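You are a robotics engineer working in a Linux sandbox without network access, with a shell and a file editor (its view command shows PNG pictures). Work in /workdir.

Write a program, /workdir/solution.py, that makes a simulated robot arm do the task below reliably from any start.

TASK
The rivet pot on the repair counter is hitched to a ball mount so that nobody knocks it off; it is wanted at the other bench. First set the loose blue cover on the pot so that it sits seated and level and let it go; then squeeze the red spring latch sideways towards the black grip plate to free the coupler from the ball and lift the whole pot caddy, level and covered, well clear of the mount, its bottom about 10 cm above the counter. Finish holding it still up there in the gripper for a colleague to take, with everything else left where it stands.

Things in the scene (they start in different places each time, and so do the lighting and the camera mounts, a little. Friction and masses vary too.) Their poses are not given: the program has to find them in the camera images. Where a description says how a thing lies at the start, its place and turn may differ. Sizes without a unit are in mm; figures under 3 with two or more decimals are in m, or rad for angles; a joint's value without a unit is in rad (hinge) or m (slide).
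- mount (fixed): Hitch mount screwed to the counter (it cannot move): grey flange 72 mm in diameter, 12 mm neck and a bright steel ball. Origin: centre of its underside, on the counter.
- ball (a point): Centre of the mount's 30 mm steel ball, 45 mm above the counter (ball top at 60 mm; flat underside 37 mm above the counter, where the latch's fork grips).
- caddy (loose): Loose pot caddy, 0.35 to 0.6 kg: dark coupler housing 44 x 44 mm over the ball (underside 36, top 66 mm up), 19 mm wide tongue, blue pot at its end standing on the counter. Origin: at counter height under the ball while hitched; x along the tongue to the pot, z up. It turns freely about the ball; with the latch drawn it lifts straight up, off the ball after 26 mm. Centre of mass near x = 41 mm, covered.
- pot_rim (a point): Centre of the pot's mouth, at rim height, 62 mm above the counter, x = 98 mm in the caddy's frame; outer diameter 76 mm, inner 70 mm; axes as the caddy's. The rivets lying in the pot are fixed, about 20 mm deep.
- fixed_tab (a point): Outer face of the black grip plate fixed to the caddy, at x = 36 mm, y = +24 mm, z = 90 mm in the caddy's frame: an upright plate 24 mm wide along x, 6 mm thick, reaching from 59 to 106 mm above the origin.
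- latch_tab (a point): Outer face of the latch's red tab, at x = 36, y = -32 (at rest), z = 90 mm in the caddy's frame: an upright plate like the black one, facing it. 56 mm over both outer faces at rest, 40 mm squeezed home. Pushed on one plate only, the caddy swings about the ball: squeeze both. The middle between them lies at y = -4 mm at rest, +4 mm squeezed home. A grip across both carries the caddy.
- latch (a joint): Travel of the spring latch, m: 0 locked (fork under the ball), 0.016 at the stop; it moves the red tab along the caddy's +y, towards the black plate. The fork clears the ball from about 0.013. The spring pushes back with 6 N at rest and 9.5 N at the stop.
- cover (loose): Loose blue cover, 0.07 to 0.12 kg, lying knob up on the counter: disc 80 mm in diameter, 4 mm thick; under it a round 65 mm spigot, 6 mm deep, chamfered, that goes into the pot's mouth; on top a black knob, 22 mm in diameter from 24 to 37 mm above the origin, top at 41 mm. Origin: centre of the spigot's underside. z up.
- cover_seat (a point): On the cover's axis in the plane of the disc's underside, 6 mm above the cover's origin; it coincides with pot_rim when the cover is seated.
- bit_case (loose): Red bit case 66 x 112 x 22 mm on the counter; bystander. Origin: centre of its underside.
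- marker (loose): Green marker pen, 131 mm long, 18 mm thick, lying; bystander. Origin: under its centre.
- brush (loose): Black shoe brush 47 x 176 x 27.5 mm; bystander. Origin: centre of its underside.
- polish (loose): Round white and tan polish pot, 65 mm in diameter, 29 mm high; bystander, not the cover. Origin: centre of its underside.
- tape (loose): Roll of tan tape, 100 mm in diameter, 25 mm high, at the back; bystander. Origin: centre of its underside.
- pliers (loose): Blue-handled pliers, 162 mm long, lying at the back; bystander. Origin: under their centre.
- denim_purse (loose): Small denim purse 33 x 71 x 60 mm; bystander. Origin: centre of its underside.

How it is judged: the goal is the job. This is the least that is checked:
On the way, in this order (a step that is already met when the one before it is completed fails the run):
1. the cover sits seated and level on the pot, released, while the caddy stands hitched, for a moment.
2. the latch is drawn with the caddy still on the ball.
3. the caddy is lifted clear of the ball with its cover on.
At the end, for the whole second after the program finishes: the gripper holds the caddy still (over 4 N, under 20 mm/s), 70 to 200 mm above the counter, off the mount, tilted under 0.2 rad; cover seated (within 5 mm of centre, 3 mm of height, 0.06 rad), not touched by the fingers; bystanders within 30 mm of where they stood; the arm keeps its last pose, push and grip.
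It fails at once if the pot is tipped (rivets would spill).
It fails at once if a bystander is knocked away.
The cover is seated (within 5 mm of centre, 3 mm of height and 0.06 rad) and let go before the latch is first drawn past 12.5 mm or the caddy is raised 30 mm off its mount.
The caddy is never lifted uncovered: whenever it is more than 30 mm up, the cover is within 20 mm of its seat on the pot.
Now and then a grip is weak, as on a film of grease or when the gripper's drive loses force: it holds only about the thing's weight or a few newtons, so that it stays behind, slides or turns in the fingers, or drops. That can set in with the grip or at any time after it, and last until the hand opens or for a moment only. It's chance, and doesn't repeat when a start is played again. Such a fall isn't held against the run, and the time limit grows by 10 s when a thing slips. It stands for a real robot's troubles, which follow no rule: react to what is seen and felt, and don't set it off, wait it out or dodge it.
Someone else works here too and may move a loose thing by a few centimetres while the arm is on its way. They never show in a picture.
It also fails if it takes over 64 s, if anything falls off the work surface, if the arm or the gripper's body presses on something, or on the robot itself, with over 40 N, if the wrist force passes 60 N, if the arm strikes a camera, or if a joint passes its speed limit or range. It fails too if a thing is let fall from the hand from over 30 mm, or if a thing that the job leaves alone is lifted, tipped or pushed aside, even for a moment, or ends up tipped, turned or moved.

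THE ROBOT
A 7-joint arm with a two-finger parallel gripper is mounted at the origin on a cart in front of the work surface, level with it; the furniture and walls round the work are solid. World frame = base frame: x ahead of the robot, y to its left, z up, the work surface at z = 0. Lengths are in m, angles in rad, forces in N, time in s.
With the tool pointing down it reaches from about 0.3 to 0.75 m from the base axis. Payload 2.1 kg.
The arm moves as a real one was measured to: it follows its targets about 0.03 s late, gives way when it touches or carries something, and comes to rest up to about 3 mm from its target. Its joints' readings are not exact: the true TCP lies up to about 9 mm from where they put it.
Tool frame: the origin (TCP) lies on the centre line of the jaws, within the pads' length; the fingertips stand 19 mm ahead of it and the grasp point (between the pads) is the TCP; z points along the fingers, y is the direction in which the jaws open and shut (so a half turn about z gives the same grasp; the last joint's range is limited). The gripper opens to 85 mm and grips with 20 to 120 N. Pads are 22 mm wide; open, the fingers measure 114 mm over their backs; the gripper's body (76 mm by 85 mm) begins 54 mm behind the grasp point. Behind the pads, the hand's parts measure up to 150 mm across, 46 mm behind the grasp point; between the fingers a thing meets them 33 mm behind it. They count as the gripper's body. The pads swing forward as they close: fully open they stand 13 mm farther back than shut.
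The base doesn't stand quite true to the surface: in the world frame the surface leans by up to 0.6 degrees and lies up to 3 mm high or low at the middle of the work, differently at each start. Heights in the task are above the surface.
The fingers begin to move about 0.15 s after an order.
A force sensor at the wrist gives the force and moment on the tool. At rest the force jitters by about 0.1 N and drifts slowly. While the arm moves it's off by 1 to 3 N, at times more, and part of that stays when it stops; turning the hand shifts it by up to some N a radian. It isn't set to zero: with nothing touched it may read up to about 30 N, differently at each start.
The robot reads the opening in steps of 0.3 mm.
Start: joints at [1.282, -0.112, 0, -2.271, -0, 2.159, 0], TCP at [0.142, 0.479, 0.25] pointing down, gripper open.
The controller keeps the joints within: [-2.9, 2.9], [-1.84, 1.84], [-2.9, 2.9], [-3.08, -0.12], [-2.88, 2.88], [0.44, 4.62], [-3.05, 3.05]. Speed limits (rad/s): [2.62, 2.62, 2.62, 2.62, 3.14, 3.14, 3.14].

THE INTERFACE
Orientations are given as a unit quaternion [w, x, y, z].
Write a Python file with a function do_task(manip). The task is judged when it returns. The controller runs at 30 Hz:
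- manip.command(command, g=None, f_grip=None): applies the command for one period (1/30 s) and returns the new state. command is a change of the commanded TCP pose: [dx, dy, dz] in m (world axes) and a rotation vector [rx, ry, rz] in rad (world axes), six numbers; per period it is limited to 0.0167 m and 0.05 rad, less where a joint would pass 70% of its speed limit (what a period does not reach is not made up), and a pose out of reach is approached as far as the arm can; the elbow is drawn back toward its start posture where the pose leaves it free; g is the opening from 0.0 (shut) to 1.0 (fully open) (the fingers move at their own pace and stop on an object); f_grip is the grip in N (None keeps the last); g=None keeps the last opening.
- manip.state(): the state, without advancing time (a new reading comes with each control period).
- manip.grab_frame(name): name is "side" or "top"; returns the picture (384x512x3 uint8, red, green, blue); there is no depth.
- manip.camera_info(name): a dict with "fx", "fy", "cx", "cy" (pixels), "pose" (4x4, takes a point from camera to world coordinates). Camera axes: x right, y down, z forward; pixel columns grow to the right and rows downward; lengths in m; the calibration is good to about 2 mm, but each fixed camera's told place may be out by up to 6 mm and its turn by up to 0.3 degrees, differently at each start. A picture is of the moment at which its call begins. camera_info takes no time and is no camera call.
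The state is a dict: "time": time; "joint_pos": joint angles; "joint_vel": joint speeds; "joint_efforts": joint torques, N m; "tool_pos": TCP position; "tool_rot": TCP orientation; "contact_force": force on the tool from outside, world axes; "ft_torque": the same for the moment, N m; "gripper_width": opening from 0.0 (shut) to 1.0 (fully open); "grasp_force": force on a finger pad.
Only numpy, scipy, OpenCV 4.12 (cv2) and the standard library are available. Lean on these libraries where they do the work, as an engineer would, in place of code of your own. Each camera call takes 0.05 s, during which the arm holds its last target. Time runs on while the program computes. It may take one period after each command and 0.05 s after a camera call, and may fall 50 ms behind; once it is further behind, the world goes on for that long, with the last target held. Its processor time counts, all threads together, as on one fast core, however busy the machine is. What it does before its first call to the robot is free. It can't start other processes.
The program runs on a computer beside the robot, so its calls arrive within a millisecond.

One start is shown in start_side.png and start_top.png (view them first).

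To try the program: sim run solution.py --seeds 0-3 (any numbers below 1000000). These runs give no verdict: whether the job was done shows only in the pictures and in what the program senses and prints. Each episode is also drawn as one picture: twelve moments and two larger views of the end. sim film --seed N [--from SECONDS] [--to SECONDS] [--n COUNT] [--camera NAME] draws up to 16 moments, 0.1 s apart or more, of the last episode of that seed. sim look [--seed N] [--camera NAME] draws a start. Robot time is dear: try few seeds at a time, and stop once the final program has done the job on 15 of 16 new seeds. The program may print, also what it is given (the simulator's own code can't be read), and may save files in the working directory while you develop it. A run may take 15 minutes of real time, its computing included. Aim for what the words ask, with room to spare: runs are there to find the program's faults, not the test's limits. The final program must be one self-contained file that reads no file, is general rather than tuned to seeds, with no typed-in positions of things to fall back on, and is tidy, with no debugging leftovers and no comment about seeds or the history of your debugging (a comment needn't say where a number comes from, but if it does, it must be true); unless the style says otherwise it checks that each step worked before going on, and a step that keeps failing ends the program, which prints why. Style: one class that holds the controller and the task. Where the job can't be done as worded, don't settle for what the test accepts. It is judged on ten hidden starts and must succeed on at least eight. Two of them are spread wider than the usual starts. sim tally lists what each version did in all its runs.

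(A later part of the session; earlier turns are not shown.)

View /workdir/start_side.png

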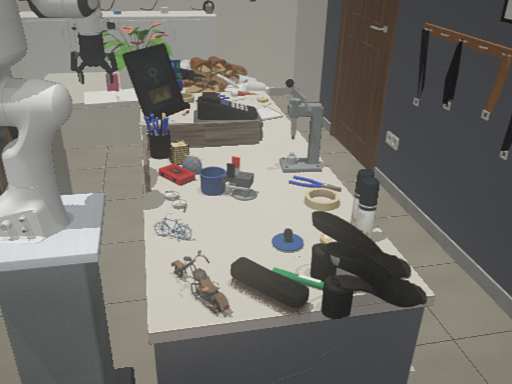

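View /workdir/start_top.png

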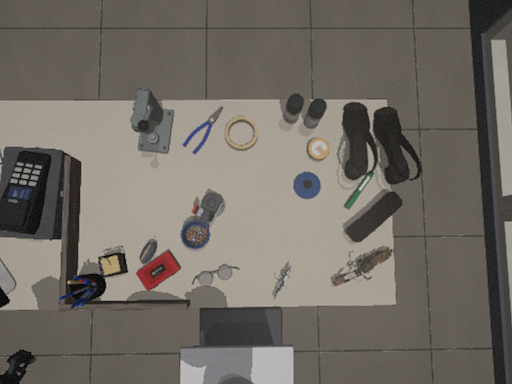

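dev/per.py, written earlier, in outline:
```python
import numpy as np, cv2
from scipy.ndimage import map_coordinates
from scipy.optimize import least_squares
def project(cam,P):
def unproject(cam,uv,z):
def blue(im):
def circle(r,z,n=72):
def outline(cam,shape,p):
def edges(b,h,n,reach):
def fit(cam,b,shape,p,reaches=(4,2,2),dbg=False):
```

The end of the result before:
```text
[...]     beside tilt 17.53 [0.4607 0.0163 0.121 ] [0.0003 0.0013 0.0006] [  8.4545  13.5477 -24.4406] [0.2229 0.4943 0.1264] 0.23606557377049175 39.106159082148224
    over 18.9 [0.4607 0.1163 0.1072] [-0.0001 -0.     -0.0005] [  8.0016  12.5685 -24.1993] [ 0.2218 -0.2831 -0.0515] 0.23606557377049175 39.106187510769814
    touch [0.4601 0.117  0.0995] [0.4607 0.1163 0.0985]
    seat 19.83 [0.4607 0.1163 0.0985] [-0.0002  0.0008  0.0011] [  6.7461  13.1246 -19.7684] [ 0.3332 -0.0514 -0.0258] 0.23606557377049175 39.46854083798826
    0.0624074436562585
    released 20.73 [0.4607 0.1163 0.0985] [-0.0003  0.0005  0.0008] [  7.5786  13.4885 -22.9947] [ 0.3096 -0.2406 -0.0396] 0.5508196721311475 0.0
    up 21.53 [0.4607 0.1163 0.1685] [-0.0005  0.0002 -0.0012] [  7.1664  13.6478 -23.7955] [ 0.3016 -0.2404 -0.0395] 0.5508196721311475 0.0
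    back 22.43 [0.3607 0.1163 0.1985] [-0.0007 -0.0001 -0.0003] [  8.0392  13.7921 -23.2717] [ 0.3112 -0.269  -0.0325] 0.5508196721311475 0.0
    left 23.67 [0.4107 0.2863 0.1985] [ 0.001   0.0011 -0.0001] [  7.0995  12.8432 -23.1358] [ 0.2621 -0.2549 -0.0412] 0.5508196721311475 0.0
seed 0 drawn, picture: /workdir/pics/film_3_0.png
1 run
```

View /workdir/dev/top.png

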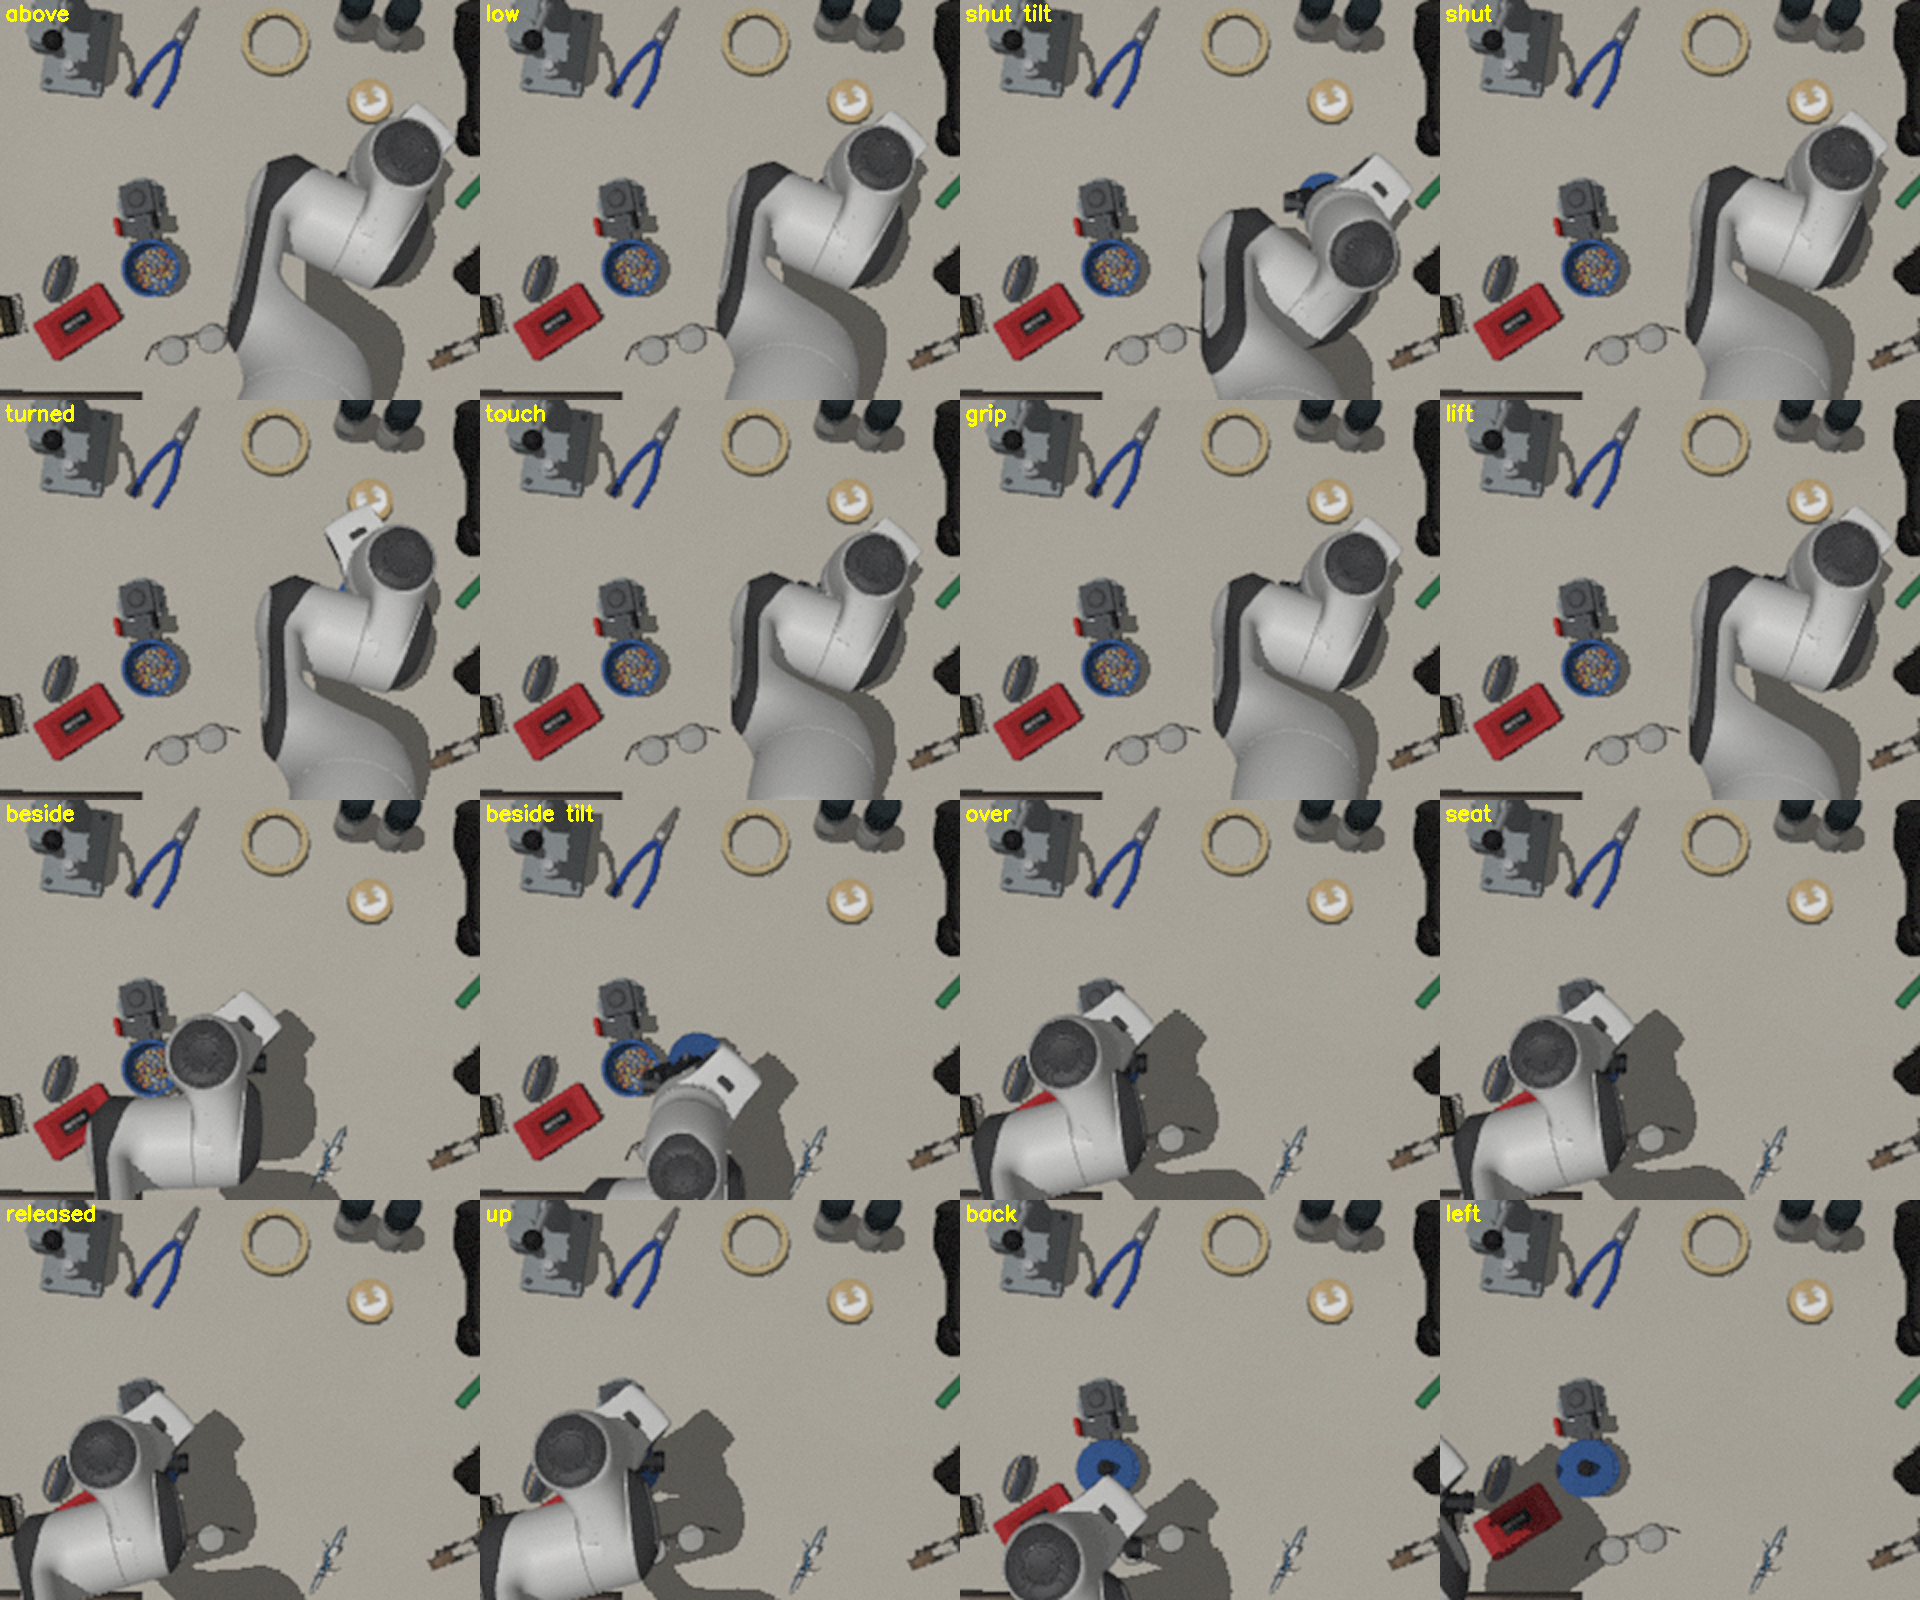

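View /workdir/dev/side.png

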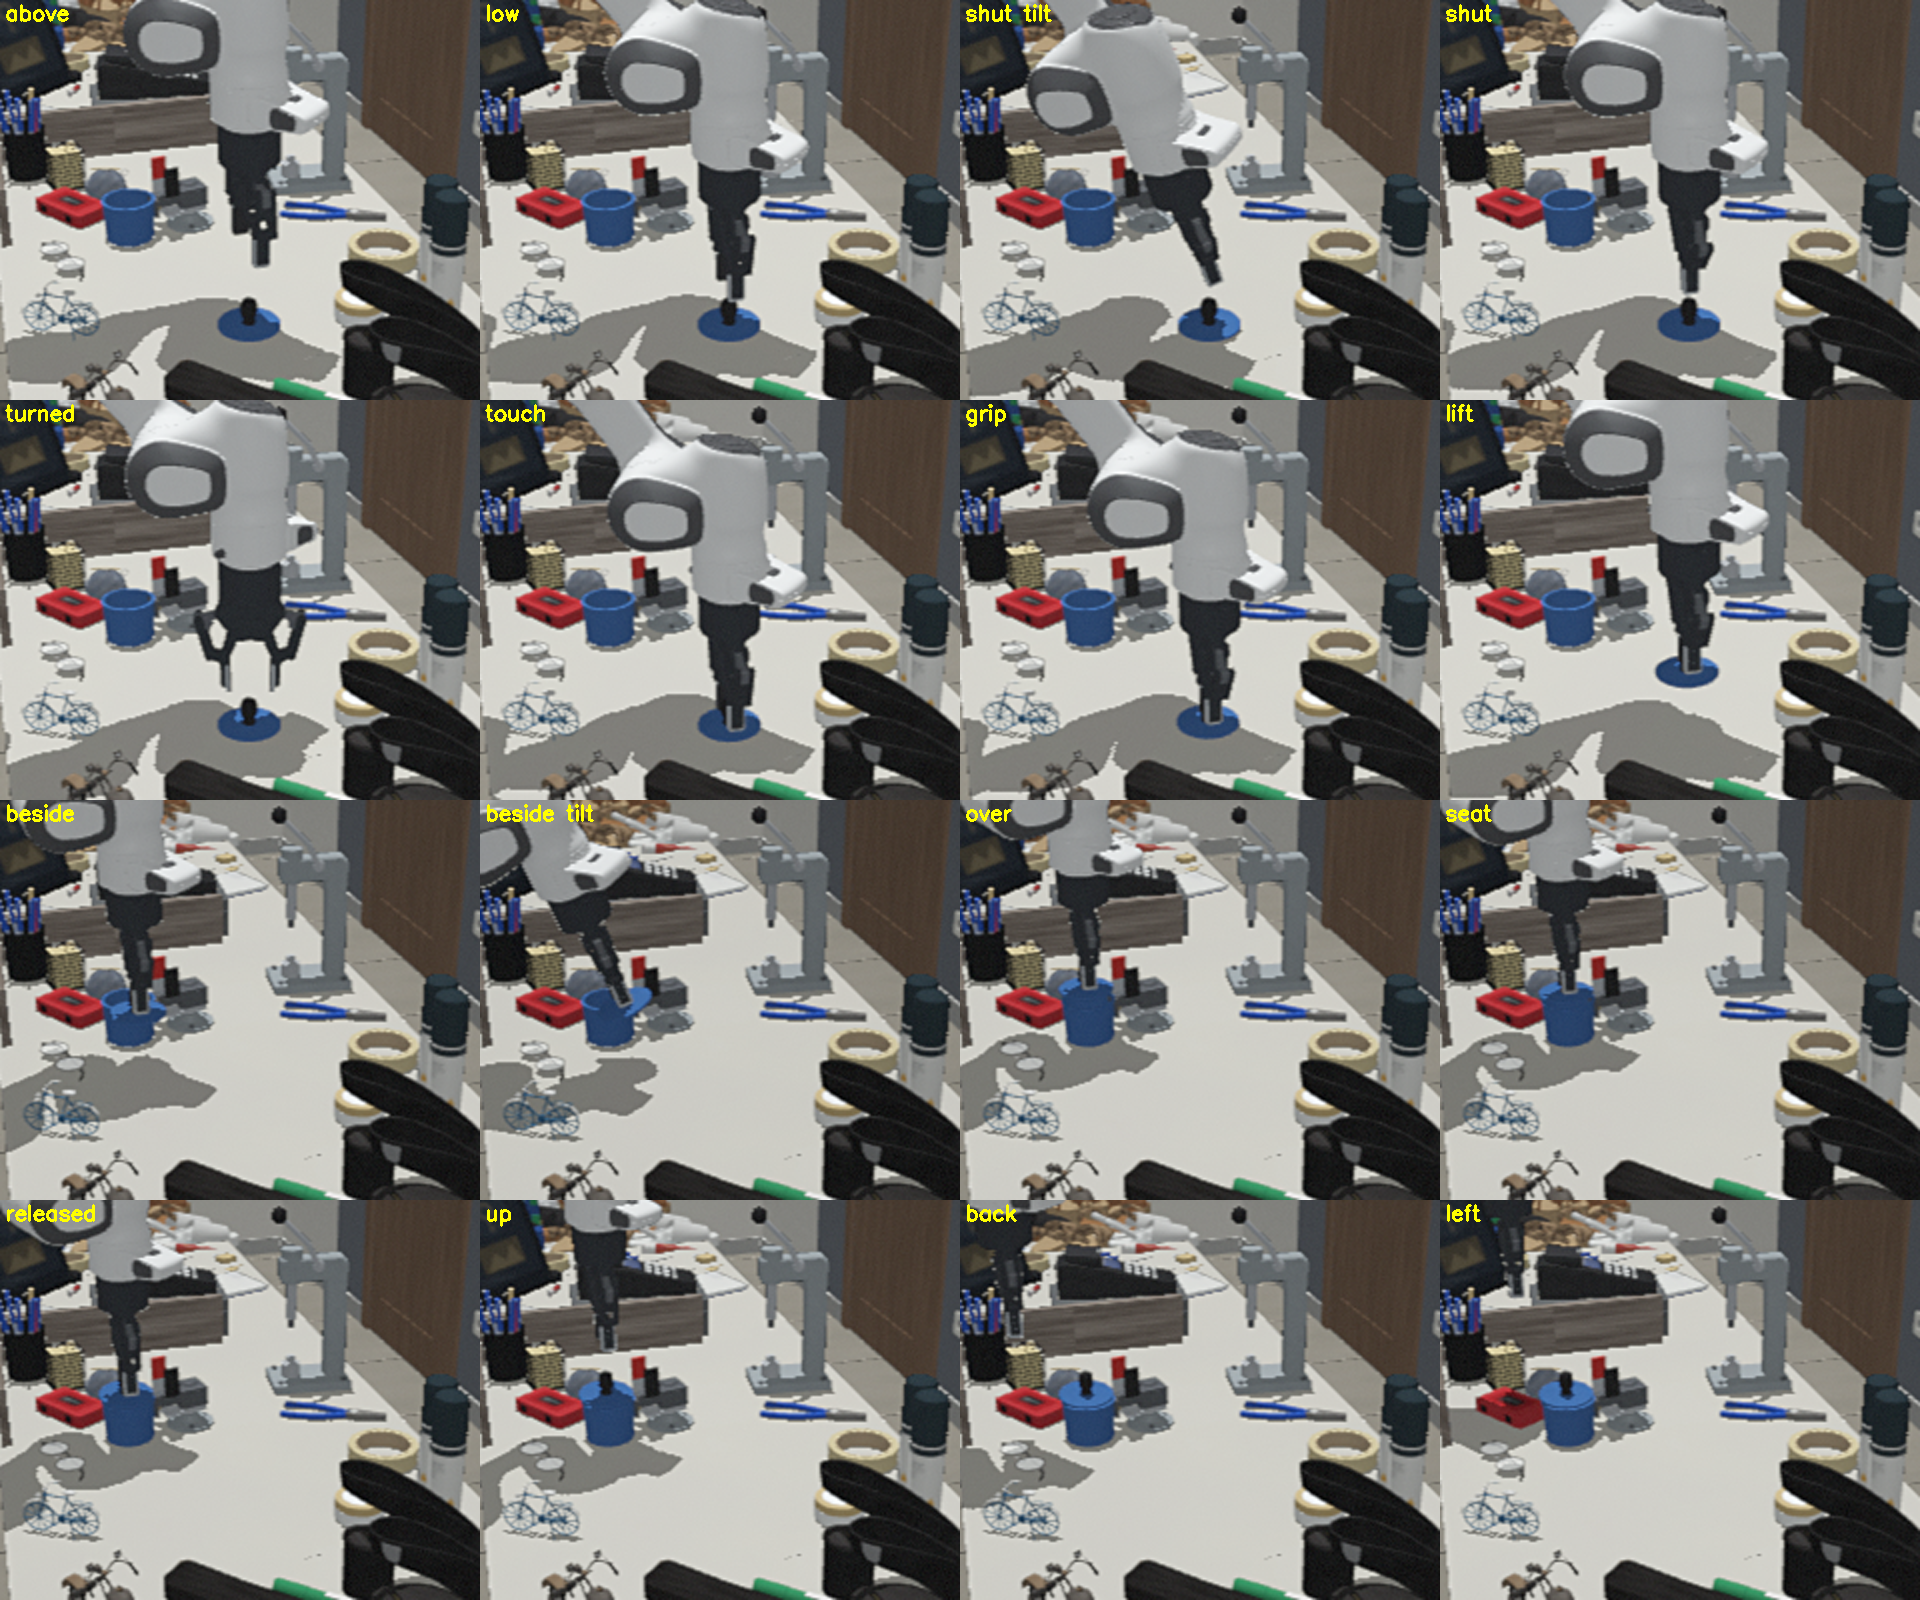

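```bash
cd /workdir; cat > dev/t2.py <<'E'
import sys; sys.path.insert(0,'dev')
from per import *
import pickle
from scipy.spatial.transform import Rotation as Rot
np.set_printoptions(precision=4,suppress=True,linewidth=200)
d=pickle.load(open('dev/ex.pkl','rb'));fr=d['fr'];cams=d['cams']
print('cover grip side',fit(cams['side'],blue(fr['grip']['side']),COVER,[.556,-.183,.006]),fit(cams['side'],blue(fr['start']['side']),COVER,[.556,-.183,.006]))
for k in('back','left'): print(fit(cams['top'],blue(fr[k]['top']),COVER,[.46,.116,.062]))
def crop(k,c,p,w=24,f=10):
    u=np.round(project(cams[c],np.array(p))).astype(int)-w
    return cv2.resize(fr[k][c][u[1]:u[1]+2*w,u[0]:u[0]+2*w],None,fx=f,fy=f,interpolation=0)
P=[.458,.118,.062];C=[.56,-.185,.05]
cv2.imwrite('dev/v.png',np.vstack([np.hstack([crop('left','top',P),crop('left','side',P),crop('over','side',P),crop('beside tilt','top',[.46,.016,.09])]),np.hstack([crop('shut tilt','side',C),crop('shut','side',C),crop('touch','side',C),crop('lift','side',[.56,-.185,.09])])])[:,:,::-1])
def fk(q,tool=0):
    a=[0,0,0,.0825,-.0825,0,.088];dd=[.333,0,.316,0,.384,0,0];al=[0,-1,1,1,-1,1,1];T=np.eye(4)
    for i in range(7):
        c,s=np.cos(al[i]*np.pi/2),np.sin(al[i]*np.pi/2);ct,st=np.cos(q[i]),np.sin(q[i])
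        T=T@np.array([[ct,-st,0,a[i]],[st*c,ct*c,-s,-dd[i]*s],[st*s,ct*s,c,dd[i]*c],[0,0,0,1]])
    return T
for k,f in fr.items():
    s=f['state'];T=fk(s['joint_pos']);print(k,s['joint_pos'],T[:3,:3].T@(s['tool_pos']-T[:3,3]))
for l in d['log']:
    if l['tag'] in('touch','grip','touch2','seat') and (10.8<l['time']<14.6 or 18.9<l['time']<20.5): print(l['tag'],round(l['time'],2),l['cmd'][2].round(4),l['tool_pos'],l['contact_force'].round(1),round(l['gripper_width']*85,1),round(l['grasp_force'],1))
E
python3 dev/t2.py
```

View /workdir/dev/v.png

```text
cover grip side [ 0.5568 -0.1776  0.006 ] [ 0.5564 -0.1832  0.006 ]
[0.4607 0.1166 0.062 ]
[0.4606 0.1168 0.062 ]
start [ 1.282  -0.1126  0.     -2.2731 -0.      2.1586 -0.    ] [ 0.     -0.      0.2614]
above [ 0.0009  0.346  -0.3292 -2.0622  0.163   2.3862 -0.4307] [-0.     -0.      0.2614]
low [-0.1073  0.4212 -0.2133 -2.0705  0.1438  2.4774 -0.4178] [ 0.     -0.      0.2614]
shut tilt [-0.3273  0.3137  0.021  -2.3134  0.3612  2.8987 -0.6489] [ 0.     -0.      0.2614]
shut [-0.2048  0.4139 -0.1151 -2.0719  0.0776  2.4822 -0.3721] [ 0.     -0.      0.2614]
turned [-0.4189  0.4124  0.1007 -2.0718 -0.0654  2.4823 -1.5748] [ 0.     -0.      0.2614]
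touch [-0.2547  0.4988 -0.0624 -2.0677  0.0575  2.5652 -0.3594] [ 0.     -0.      0.2614]
grip [-0.277   0.4894 -0.0407 -2.0679  0.0373  2.5586 -0.346 ] [ 0.     -0.      0.2614]
lift [-0.2894  0.3461 -0.0297 -2.0679  0.0184  2.4147 -0.3331] [ 0.     -0.      0.2614]
beside [-0.0614  0.0285  0.0979 -2.5268 -0.0046  2.554   0.0408] [ 0.     -0.      0.2614]
beside tilt [-0.0572 -0.0775  0.0894 -2.8016 -0.0607  3.0751  0.0934] [-0.     -0.      0.2614]
over [ 0.1135  0.0746  0.133  -2.4806 -0.0158  2.5547  0.2596] [-0.     -0.      0.2614]
seat [ 0.1486  0.0916  0.0987 -2.482  -0.0158  2.5732  0.2596] [-0.     -0.      0.2614]
released [ 0.1729  0.0918  0.0747 -2.4823 -0.0158  2.5732  0.2596] [-0.     -0.      0.2614]
up [ 0.1891 -0.0568  0.06   -2.4461  0.0008  2.3901  0.2488] [-0.     -0.      0.2614]
back [ 0.2461 -0.4079  0.0693 -2.7125  0.0346  2.3051  0.286 ] [-0.     -0.      0.2614]
left [ 0.4166 -0.0374  0.1926 -2.3306  0.0118  2.2965  0.6009] [-0.     -0.      0.2614]
touch 11.37 0.0742 [ 0.5606 -0.185   0.0756] [  7.1  13.3 -22.9] 46.8 0.0
touch 11.4 0.0718 [ 0.5604 -0.1849  0.0752] [  7.4  13.  -22.3] 46.8 0.0
touch 11.43 0.0682 [ 0.56   -0.1848  0.0741] [  7.6  13.  -22.4] 46.8 0.0
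touch 11.47 0.0636 [ 0.5596 -0.1847  0.0719] [  7.2  12.9 -22.1] 46.8 0.0
touch 11.5 0.0585 [ 0.5593 -0.1846  0.0682] [  7.4  12.9 -22.6] 46.8 0.0
touch 11.53 0.0534 [ 0.5592 -0.1844  0.0632] [  7.2  12.6 -21.6] 46.8 0.0
touch 11.57 0.0488 [ 0.559  -0.1844  0.0569] [  6.9  13.6 -22.2] 46.8 0.0
touch 11.6 0.0452 [ 0.5588 -0.1843  0.0501] [  6.8  13.2 -23.1] 46.8 0.0
touch 11.63 0.0428 [ 0.5586 -0.1843  0.0437] [  7.2  12.5 -23. ] 46.8 0.0
touch 11.67 0.042 [ 0.5585 -0.1845  0.0386] [  7.1  12.5 -25.2] 46.8 0.0
touch 11.7 0.042 [ 0.5586 -0.1847  0.0355] [  6.9  12.8 -26. ] 46.8 0.0
touch 11.73 0.042 [ 0.559  -0.1848  0.0346] [  7.9  12.9 -25.8] 46.8 0.0
touch 11.77 0.042 [ 0.5598 -0.185   0.0357] [  7.   12.7 -24.7] 46.8 0.0
touch 11.8 0.042 [ 0.5608 -0.1852  0.0379] [  7.6  13.2 -23.3] 46.8 0.0
touch 11.83 0.042 [ 0.5615 -0.1852  0.0405] [  7.3  12.6 -22.8] 46.8 0.0
touch 11.87 0.042 [ 0.5616 -0.1851  0.0427] [  6.6  12.9 -22.2] 46.8 0.0
touch 11.9 0.0413 [ 0.5615 -0.1848  0.0441] [  8.1  12.9 -21.8] 46.8 0.0
touch 11.93 0.0407 [ 0.5612 -0.1846  0.0444] [  8.2  13.  -21.6] 46.8 0.0
touch 11.97 0.04 [ 0.5609 -0.1845  0.0438] [  7.9  13.1 -22.6] 46.8 0.0
touch 12.0 0.0393 [ 0.5603 -0.1843  0.0426] [  7.8  12.7 -23.1] 46.8 0.0
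touch 12.03 0.0387 [ 0.5598 -0.1842  0.041 ] [  7.2  12.7 -23.6] 46.8 0.0
touch 12.07 0.038 [ 0.5595 -0.1842  0.0394] [  7.7  13.1 -23.5] 46.8 0.0
touch 12.1 0.0373 [ 0.5595 -0.1842  0.038 ] [  7.4  13.2 -23.8] 46.8 0.0
touch 12.13 0.0367 [ 0.5597 -0.1843  0.037 ] [  7.5  13.2 -23.8] 46.8 0.0
touch 12.17 0.036 [ 0.5598 -0.1843  0.0362] [  7.4  13.2 -23.8] 46.8 0.0
touch 12.2 0.0353 [ 0.5598 -0.1842  0.0357] [  7.6  13.1 -23. ] 46.8 0.0
touch 12.23 0.0347 [ 0.5598 -0.1842  0.0353] [  7.5  13.5 -23. ] 46.8 0.0
touch 12.27 0.034 [ 0.5597 -0.1842  0.0351] [  7.1  13.3 -23.1] 46.8 0.0
touch 12.3 0.0333 [ 0.5597 -0.1842  0.0348] [  7.1  13.6 -23.1] 46.8 0.0
touch 12.33 0.0327 [ 0.5596 -0.1841  0.0344] [  7.5  13.7 -22.3] 46.8 0.0
touch 12.37 0.032 [ 0.5596 -0.1841  0.0338] [  7.5  13.6 -22.9] 46.8 0.0
touch 12.4 0.0313 [ 0.5595 -0.1842  0.0331] [  6.9  13.5 -23.1] 46.8 0.0
touch 12.43 0.0307 [ 0.5596 -0.1842  0.0327] [ 1.8 15.8 -9.8] 46.8 7.8
touch 12.47 0.0307 [ 0.56   -0.1843  0.0329] [  7.8  13.6 -22.1] 46.8 0.0
touch 12.5 0.0307 [ 0.56   -0.1843  0.0327] [  6.5  13.6 -15.3] 46.8 4.3
touch 12.53 0.0307 [ 0.5601 -0.1844  0.0328] [  7.5  13.7 -21. ] 46.8 0.7
touch 12.57 0.0307 [ 0.5601 -0.1844  0.0327] [  7.1  14.  -19.7] 46.8 1.7
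touch 12.6 0.0307 [ 0.5601 -0.1844  0.0327] [  7.   13.6 -18.8] 46.8 2.1
touch 12.63 0.0307 [ 0.5601 -0.1844  0.0327] [  6.5  13.8 -18.4] 46.8 2.2
touch 12.77 0.0312 [ 0.5602 -0.1844  0.0327] [  6.3  13.8 -18.8] 46.8 2.1
touch 12.8 0.0327 [ 0.5602 -0.1844  0.0328] [  7.1  13.8 -21.7] 46.8 0.7
touch 12.83 0.0346 [ 0.5603 -0.1844  0.033 ] [  7.5  13.4 -23.3] 46.8 0.0
touch 12.87 0.0361 [ 0.5606 -0.1845  0.0334] [  7.2  13.2 -23.7] 46.8 0.0
touch 12.9 0.0367 [ 0.561  -0.1846  0.0343] [  7.4  13.3 -23.7] 46.8 0.0
grip 12.93 0.0367 [ 0.5613 -0.1847  0.0353] [  7.6  13.1 -23.1] 46.8 0.0
grip 12.97 0.0367 [ 0.5614 -0.1847  0.0363] [  7.9  12.9 -22.1] 46.8 0.0
grip 13.0 0.0367 [ 0.5614 -0.1847  0.0371] [  7.7  12.9 -22.6] 46.8 0.0
grip 13.03 0.0367 [ 0.5612 -0.1847  0.0374] [  7.6  13.1 -22.5] 46.8 0.0
grip 13.07 0.0367 [ 0.5611 -0.1848  0.0375] [  8.1  13.4 -22.9] 45.5 0.0
grip 13.1 0.0367 [ 0.561  -0.1847  0.0373] [  7.7  13.5 -23.5] 40.8 0.0
grip 13.13 0.0367 [ 0.5609 -0.1847  0.0372] [  7.4  13.3 -23. ] 36.1 0.0
grip 13.17 0.0367 [ 0.5608 -0.1847  0.0372] [  7.1  12.7 -22.1] 31.1 0.5
grip 13.2 0.0367 [ 0.5608 -0.1848  0.0372] [  7.7  13.  -22.7] 26.1 0.1
grip 13.23 0.0367 [ 0.5608 -0.1849  0.0372] [  6.9  14.8 -18.4] 21.1 10.7
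grip 13.27 0.0367 [ 0.5609 -0.1849  0.0374] [  7.5  13.2 -23.5] 20.1 39.1
grip 13.3 0.0367 [ 0.5609 -0.1848  0.0374] [  7.6  12.9 -24.3] 20.1 39.1
grip 13.33 0.0367 [ 0.5609 -0.1847  0.0373] [  7.2  13.2 -22.8] 20.1 39.1
grip 13.37 0.0367 [ 0.5609 -0.1847  0.0373] [  7.1  13.1 -21.8] 20.1 39.2
grip 13.4 0.0367 [ 0.5609 -0.1847  0.0373] [  7.   13.1 -21.4] 20.1 39.3
grip 13.43 0.0367 [ 0.5608 -0.1847  0.0373] [  6.9  13.2 -21. ] 20.1 39.3
grip 13.47 0.0367 [ 0.5609 -0.1847  0.0373] [  7.   13.3 -21. ] 20.1 39.3
grip 13.5 0.0367 [ 0.5608 -0.1847  0.0373] [  7.1  13.1 -21. ] 20.1 39.3
grip 13.53 0.0367 [ 0.5608 -0.1847  0.0373] [  7.2  13.2 -21.1] 20.1 39.3
grip 13.57 0.0367 [ 0.5608 -0.1847  0.0373] [  6.9  13.2 -20.9] 20.1 39.3
grip 13.6 0.0367 [ 0.5608 -0.1847  0.0373] [  7.   13.  -20.9] 20.1 39.3
grip 13.63 0.0367 [ 0.5608 -0.1847  0.0373] [  7.2  13.2 -20.9] 20.1 39.3
grip 13.67 0.0367 [ 0.5608 -0.1847  0.0373] [  7.3  13.2 -21. ] 20.1 39.3
grip 13.7 0.0367 [ 0.5608 -0.1847  0.0373] [  7.3  13.1 -21. ] 20.1 39.3
grip 13.73 0.0367 [ 0.5608 -0.1847  0.0373] [  7.3  13.2 -20.9] 20.1 39.3
grip 13.77 0.0367 [ 0.5608 -0.1847  0.0373] [  7.1  13.2 -20.9] 20.1 39.3
grip 13.8 0.0367 [ 0.5608 -0.1847  0.0373] [  7.  13. -21.] 20.1 39.3
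grip 13.83 0.0367 [ 0.5609 -0.1847  0.0373] [  7.   13.1 -21. ] 20.1 39.3
grip 13.87 0.0367 [ 0.5608 -0.1847  0.0373] [  7.1  13.1 -20.9] 20.1 39.3
grip 13.9 0.0367 [ 0.5608 -0.1847  0.0373] [  7.1  13.1 -20.9] 20.1 39.3
touch2 14.03 0.0373 [ 0.5609 -0.1847  0.0373] [  7.3  13.1 -22.1] 20.1 39.2
touch2 14.07 0.0387 [ 0.5609 -0.1847  0.0374] [  7.1  13.3 -23.9] 20.1 39.1
touch2 14.1 0.0401 [ 0.561  -0.1847  0.0376] [  7.   13.4 -24.1] 20.1 39.1
touch2 14.13 0.0407 [ 0.5611 -0.1847  0.0381] [  7.2  13.4 -24.7] 20.1 39.1
touch2 14.17 0.0407 [ 0.5612 -0.1847  0.0388] [  7.3  13.7 -23.7] 20.1 39.1
touch2 14.2 0.0407 [ 0.5613 -0.1847  0.0395] [  7.5  13.4 -23.9] 20.1 39.1
touch2 14.23 0.0407 [ 0.5613 -0.1847  0.0402] [  7.2  13.3 -23.7] 20.1 39.1
touch2 14.27 0.0407 [ 0.5612 -0.1847  0.0406] [  7.1  12.9 -23.6] 20.1 39.1
touch2 14.3 0.0407 [ 0.5612 -0.1847  0.0407] [  7.5  13.4 -23.7] 20.1 39.1
touch2 14.33 0.0407 [ 0.5611 -0.1847  0.0406] [  7.5  13.2 -24.1] 20.1 39.1
touch2 14.37 0.04 [ 0.561  -0.1847  0.0405] [  7.3  13.3 -23.9] 20.1 39.1
touch2 14.4 0.0393 [ 0.5607 -0.1846  0.0403] [  7.7  12.8 -24. ] 20.1 39.1
touch2 14.43 0.0387 [ 0.5605 -0.1845  0.0399] [  7.4  13.1 -24.4] 20.1 39.1
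touch2 14.47 0.038 [ 0.5602 -0.1844  0.0394] [  7.8  13.1 -23.4] 20.1 39.1
touch2 14.5 0.0373 [ 0.5599 -0.1843  0.0387] [  7.6  13.7 -23.5] 20.1 39.1
touch2 14.53 0.0367 [ 0.5597 -0.1842  0.0379] [  7.7  13.5 -23.6] 20.1 39.1
touch2 14.57 0.036 [ 0.5596 -0.1841  0.0372] [ 2.  14.6 -7.8] 20.1 40.7
seat 19.03 0.1072 [0.4604 0.1173 0.1067] [  7.4  13.4 -24. ] 20.1 39.1
seat 19.07 0.1072 [0.4603 0.1176 0.1067] [  7.3  13.4 -24.2] 20.1 39.1
seat 19.1 0.1072 [0.4603 0.1177 0.1067] [  7.7  13.5 -24. ] 20.1 39.1
seat 19.13 0.1072 [0.4603 0.1176 0.1066] [  7.7  13.3 -23.9] 20.1 39.1
seat 19.17 0.1072 [0.4603 0.1174 0.1066] [  7.6  13.4 -23.9] 20.1 39.1
seat 19.2 0.1072 [0.4604 0.1172 0.1066] [  7.4  13.2 -23.8] 20.1 39.1
seat 19.23 0.1065 [0.4604 0.117  0.1066] [  7.3  13.6 -23.8] 20.1 39.1
seat 19.27 0.1059 [0.4604 0.1169 0.1066] [  7.4  13.3 -24.1] 20.1 39.1
seat 19.3 0.1052 [0.4604 0.1168 0.1065] [  7.2  13.3 -23.7] 20.1 39.1
seat 19.33 0.1045 [0.4603 0.1169 0.1063] [  7.1  13.1 -24.2] 20.1 39.1
seat 19.37 0.1039 [0.4601 0.117  0.1058] [  7.1  13.  -24.3] 20.1 39.1
seat 19.4 0.1032 [0.4599 0.1171 0.1051] [  7.2  12.9 -24.4] 20.1 39.1
seat 19.43 0.1025 [0.4599 0.1171 0.1042] [  7.3  13.6 -23.8] 20.1 39.1
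seat 19.47 0.1019 [0.4599 0.1172 0.1033] [  7.   13.3 -23.9] 20.1 39.1
seat 19.5 0.1012 [0.4599 0.1172 0.1024] [  7.5  13.5 -23.9] 20.1 39.1
seat 19.53 0.1005 [0.46   0.1172 0.1015] [  7.4  13.3 -24. ] 20.1 39.1
seat 19.57 0.0999 [0.46   0.1171 0.1008] [  7.8  13.1 -23.9] 20.1 39.1
seat 19.6 0.0992 [0.4601 0.1171 0.1001] [  7.9  13.6 -24.3] 20.1 39.1
seat 19.63 0.0985 [0.4601 0.117  0.0995] [  6.3  13.3 -18.9] 20.1 39.7
seat 19.67 0.0985 [0.4604 0.1171 0.0996] [  6.2  13.3 -20.2] 20.1 39.4
seat 19.7 0.0985 [0.4605 0.1171 0.0996] [  6.9  13.  -20.7] 20.1 39.4
seat 19.73 0.0985 [0.4605 0.1171 0.0996] [  6.8  12.9 -20.1] 20.1 39.4
seat 19.77 0.0985 [0.4605 0.1171 0.0996] [  6.9  13.  -19.9] 20.1 39.5
seat 19.8 0.0985 [0.4605 0.1171 0.0996] [  6.7  13.3 -19.8] 20.1 39.5
seat 19.83 0.0985 [0.4605 0.1171 0.0996] [  6.7  13.1 -19.8] 20.1 39.5
seat 19.97 0.0985 [0.4605 0.1171 0.0996] [  6.8  13.  -19.5] 20.1 39.5
seat 20.0 0.0985 [0.4605 0.1171 0.0996] [  6.7  13.3 -19.6] 20.1 39.5
seat 20.03 0.0985 [0.4605 0.1171 0.0996] [  6.8  13.1 -19.5] 20.1 39.5
seat 20.07 0.0985 [0.4605 0.1172 0.0996] [  6.8  13.1 -19.6] 20.1 39.5
seat 20.1 0.0985 [0.4605 0.1172 0.0996] [  7.3  13.2 -22.2] 21.7 1.7
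seat 20.13 0.0985 [0.4604 0.1171 0.0995] [  7.4  13.  -23. ] 26.1 0.1
seat 20.17 0.0985 [0.4604 0.117  0.0994] [  7.4  13.2 -22.7] 31.1 0.0
seat 20.2 0.0985 [0.4604 0.117  0.0994] [  7.5  13.1 -22.7] 35.8 0.0
seat 20.23 0.0985 [0.4604 0.1169 0.0994] [  7.5  13.2 -22.9] 40.8 0.0
seat 20.27 0.0985 [0.4604 0.1169 0.0994] [  7.5  13.3 -22.9] 45.5 0.0
seat 20.3 0.0985 [0.4604 0.1169 0.0994] [  7.4  13.3 -22.7] 46.5 0.0
seat 20.33 0.0985 [0.4604 0.117  0.0994] [  7.5  13.3 -22.8] 46.8 0.0
seat 20.37 0.0985 [0.4603 0.117  0.0993] [  7.4  13.1 -22.6] 46.8 0.0
seat 20.4 0.0985 [0.4604 0.117  0.0994] [  7.3  13.2 -22.9] 46.8 0.0
seat 20.43 0.0985 [0.4604 0.1169 0.0994] [  7.6  13.1 -22.9] 46.8 0.0
seat 20.47 0.0985 [0.4604 0.1169 0.0994] [  7.5  13.1 -23. ] 46.8 0.0
```

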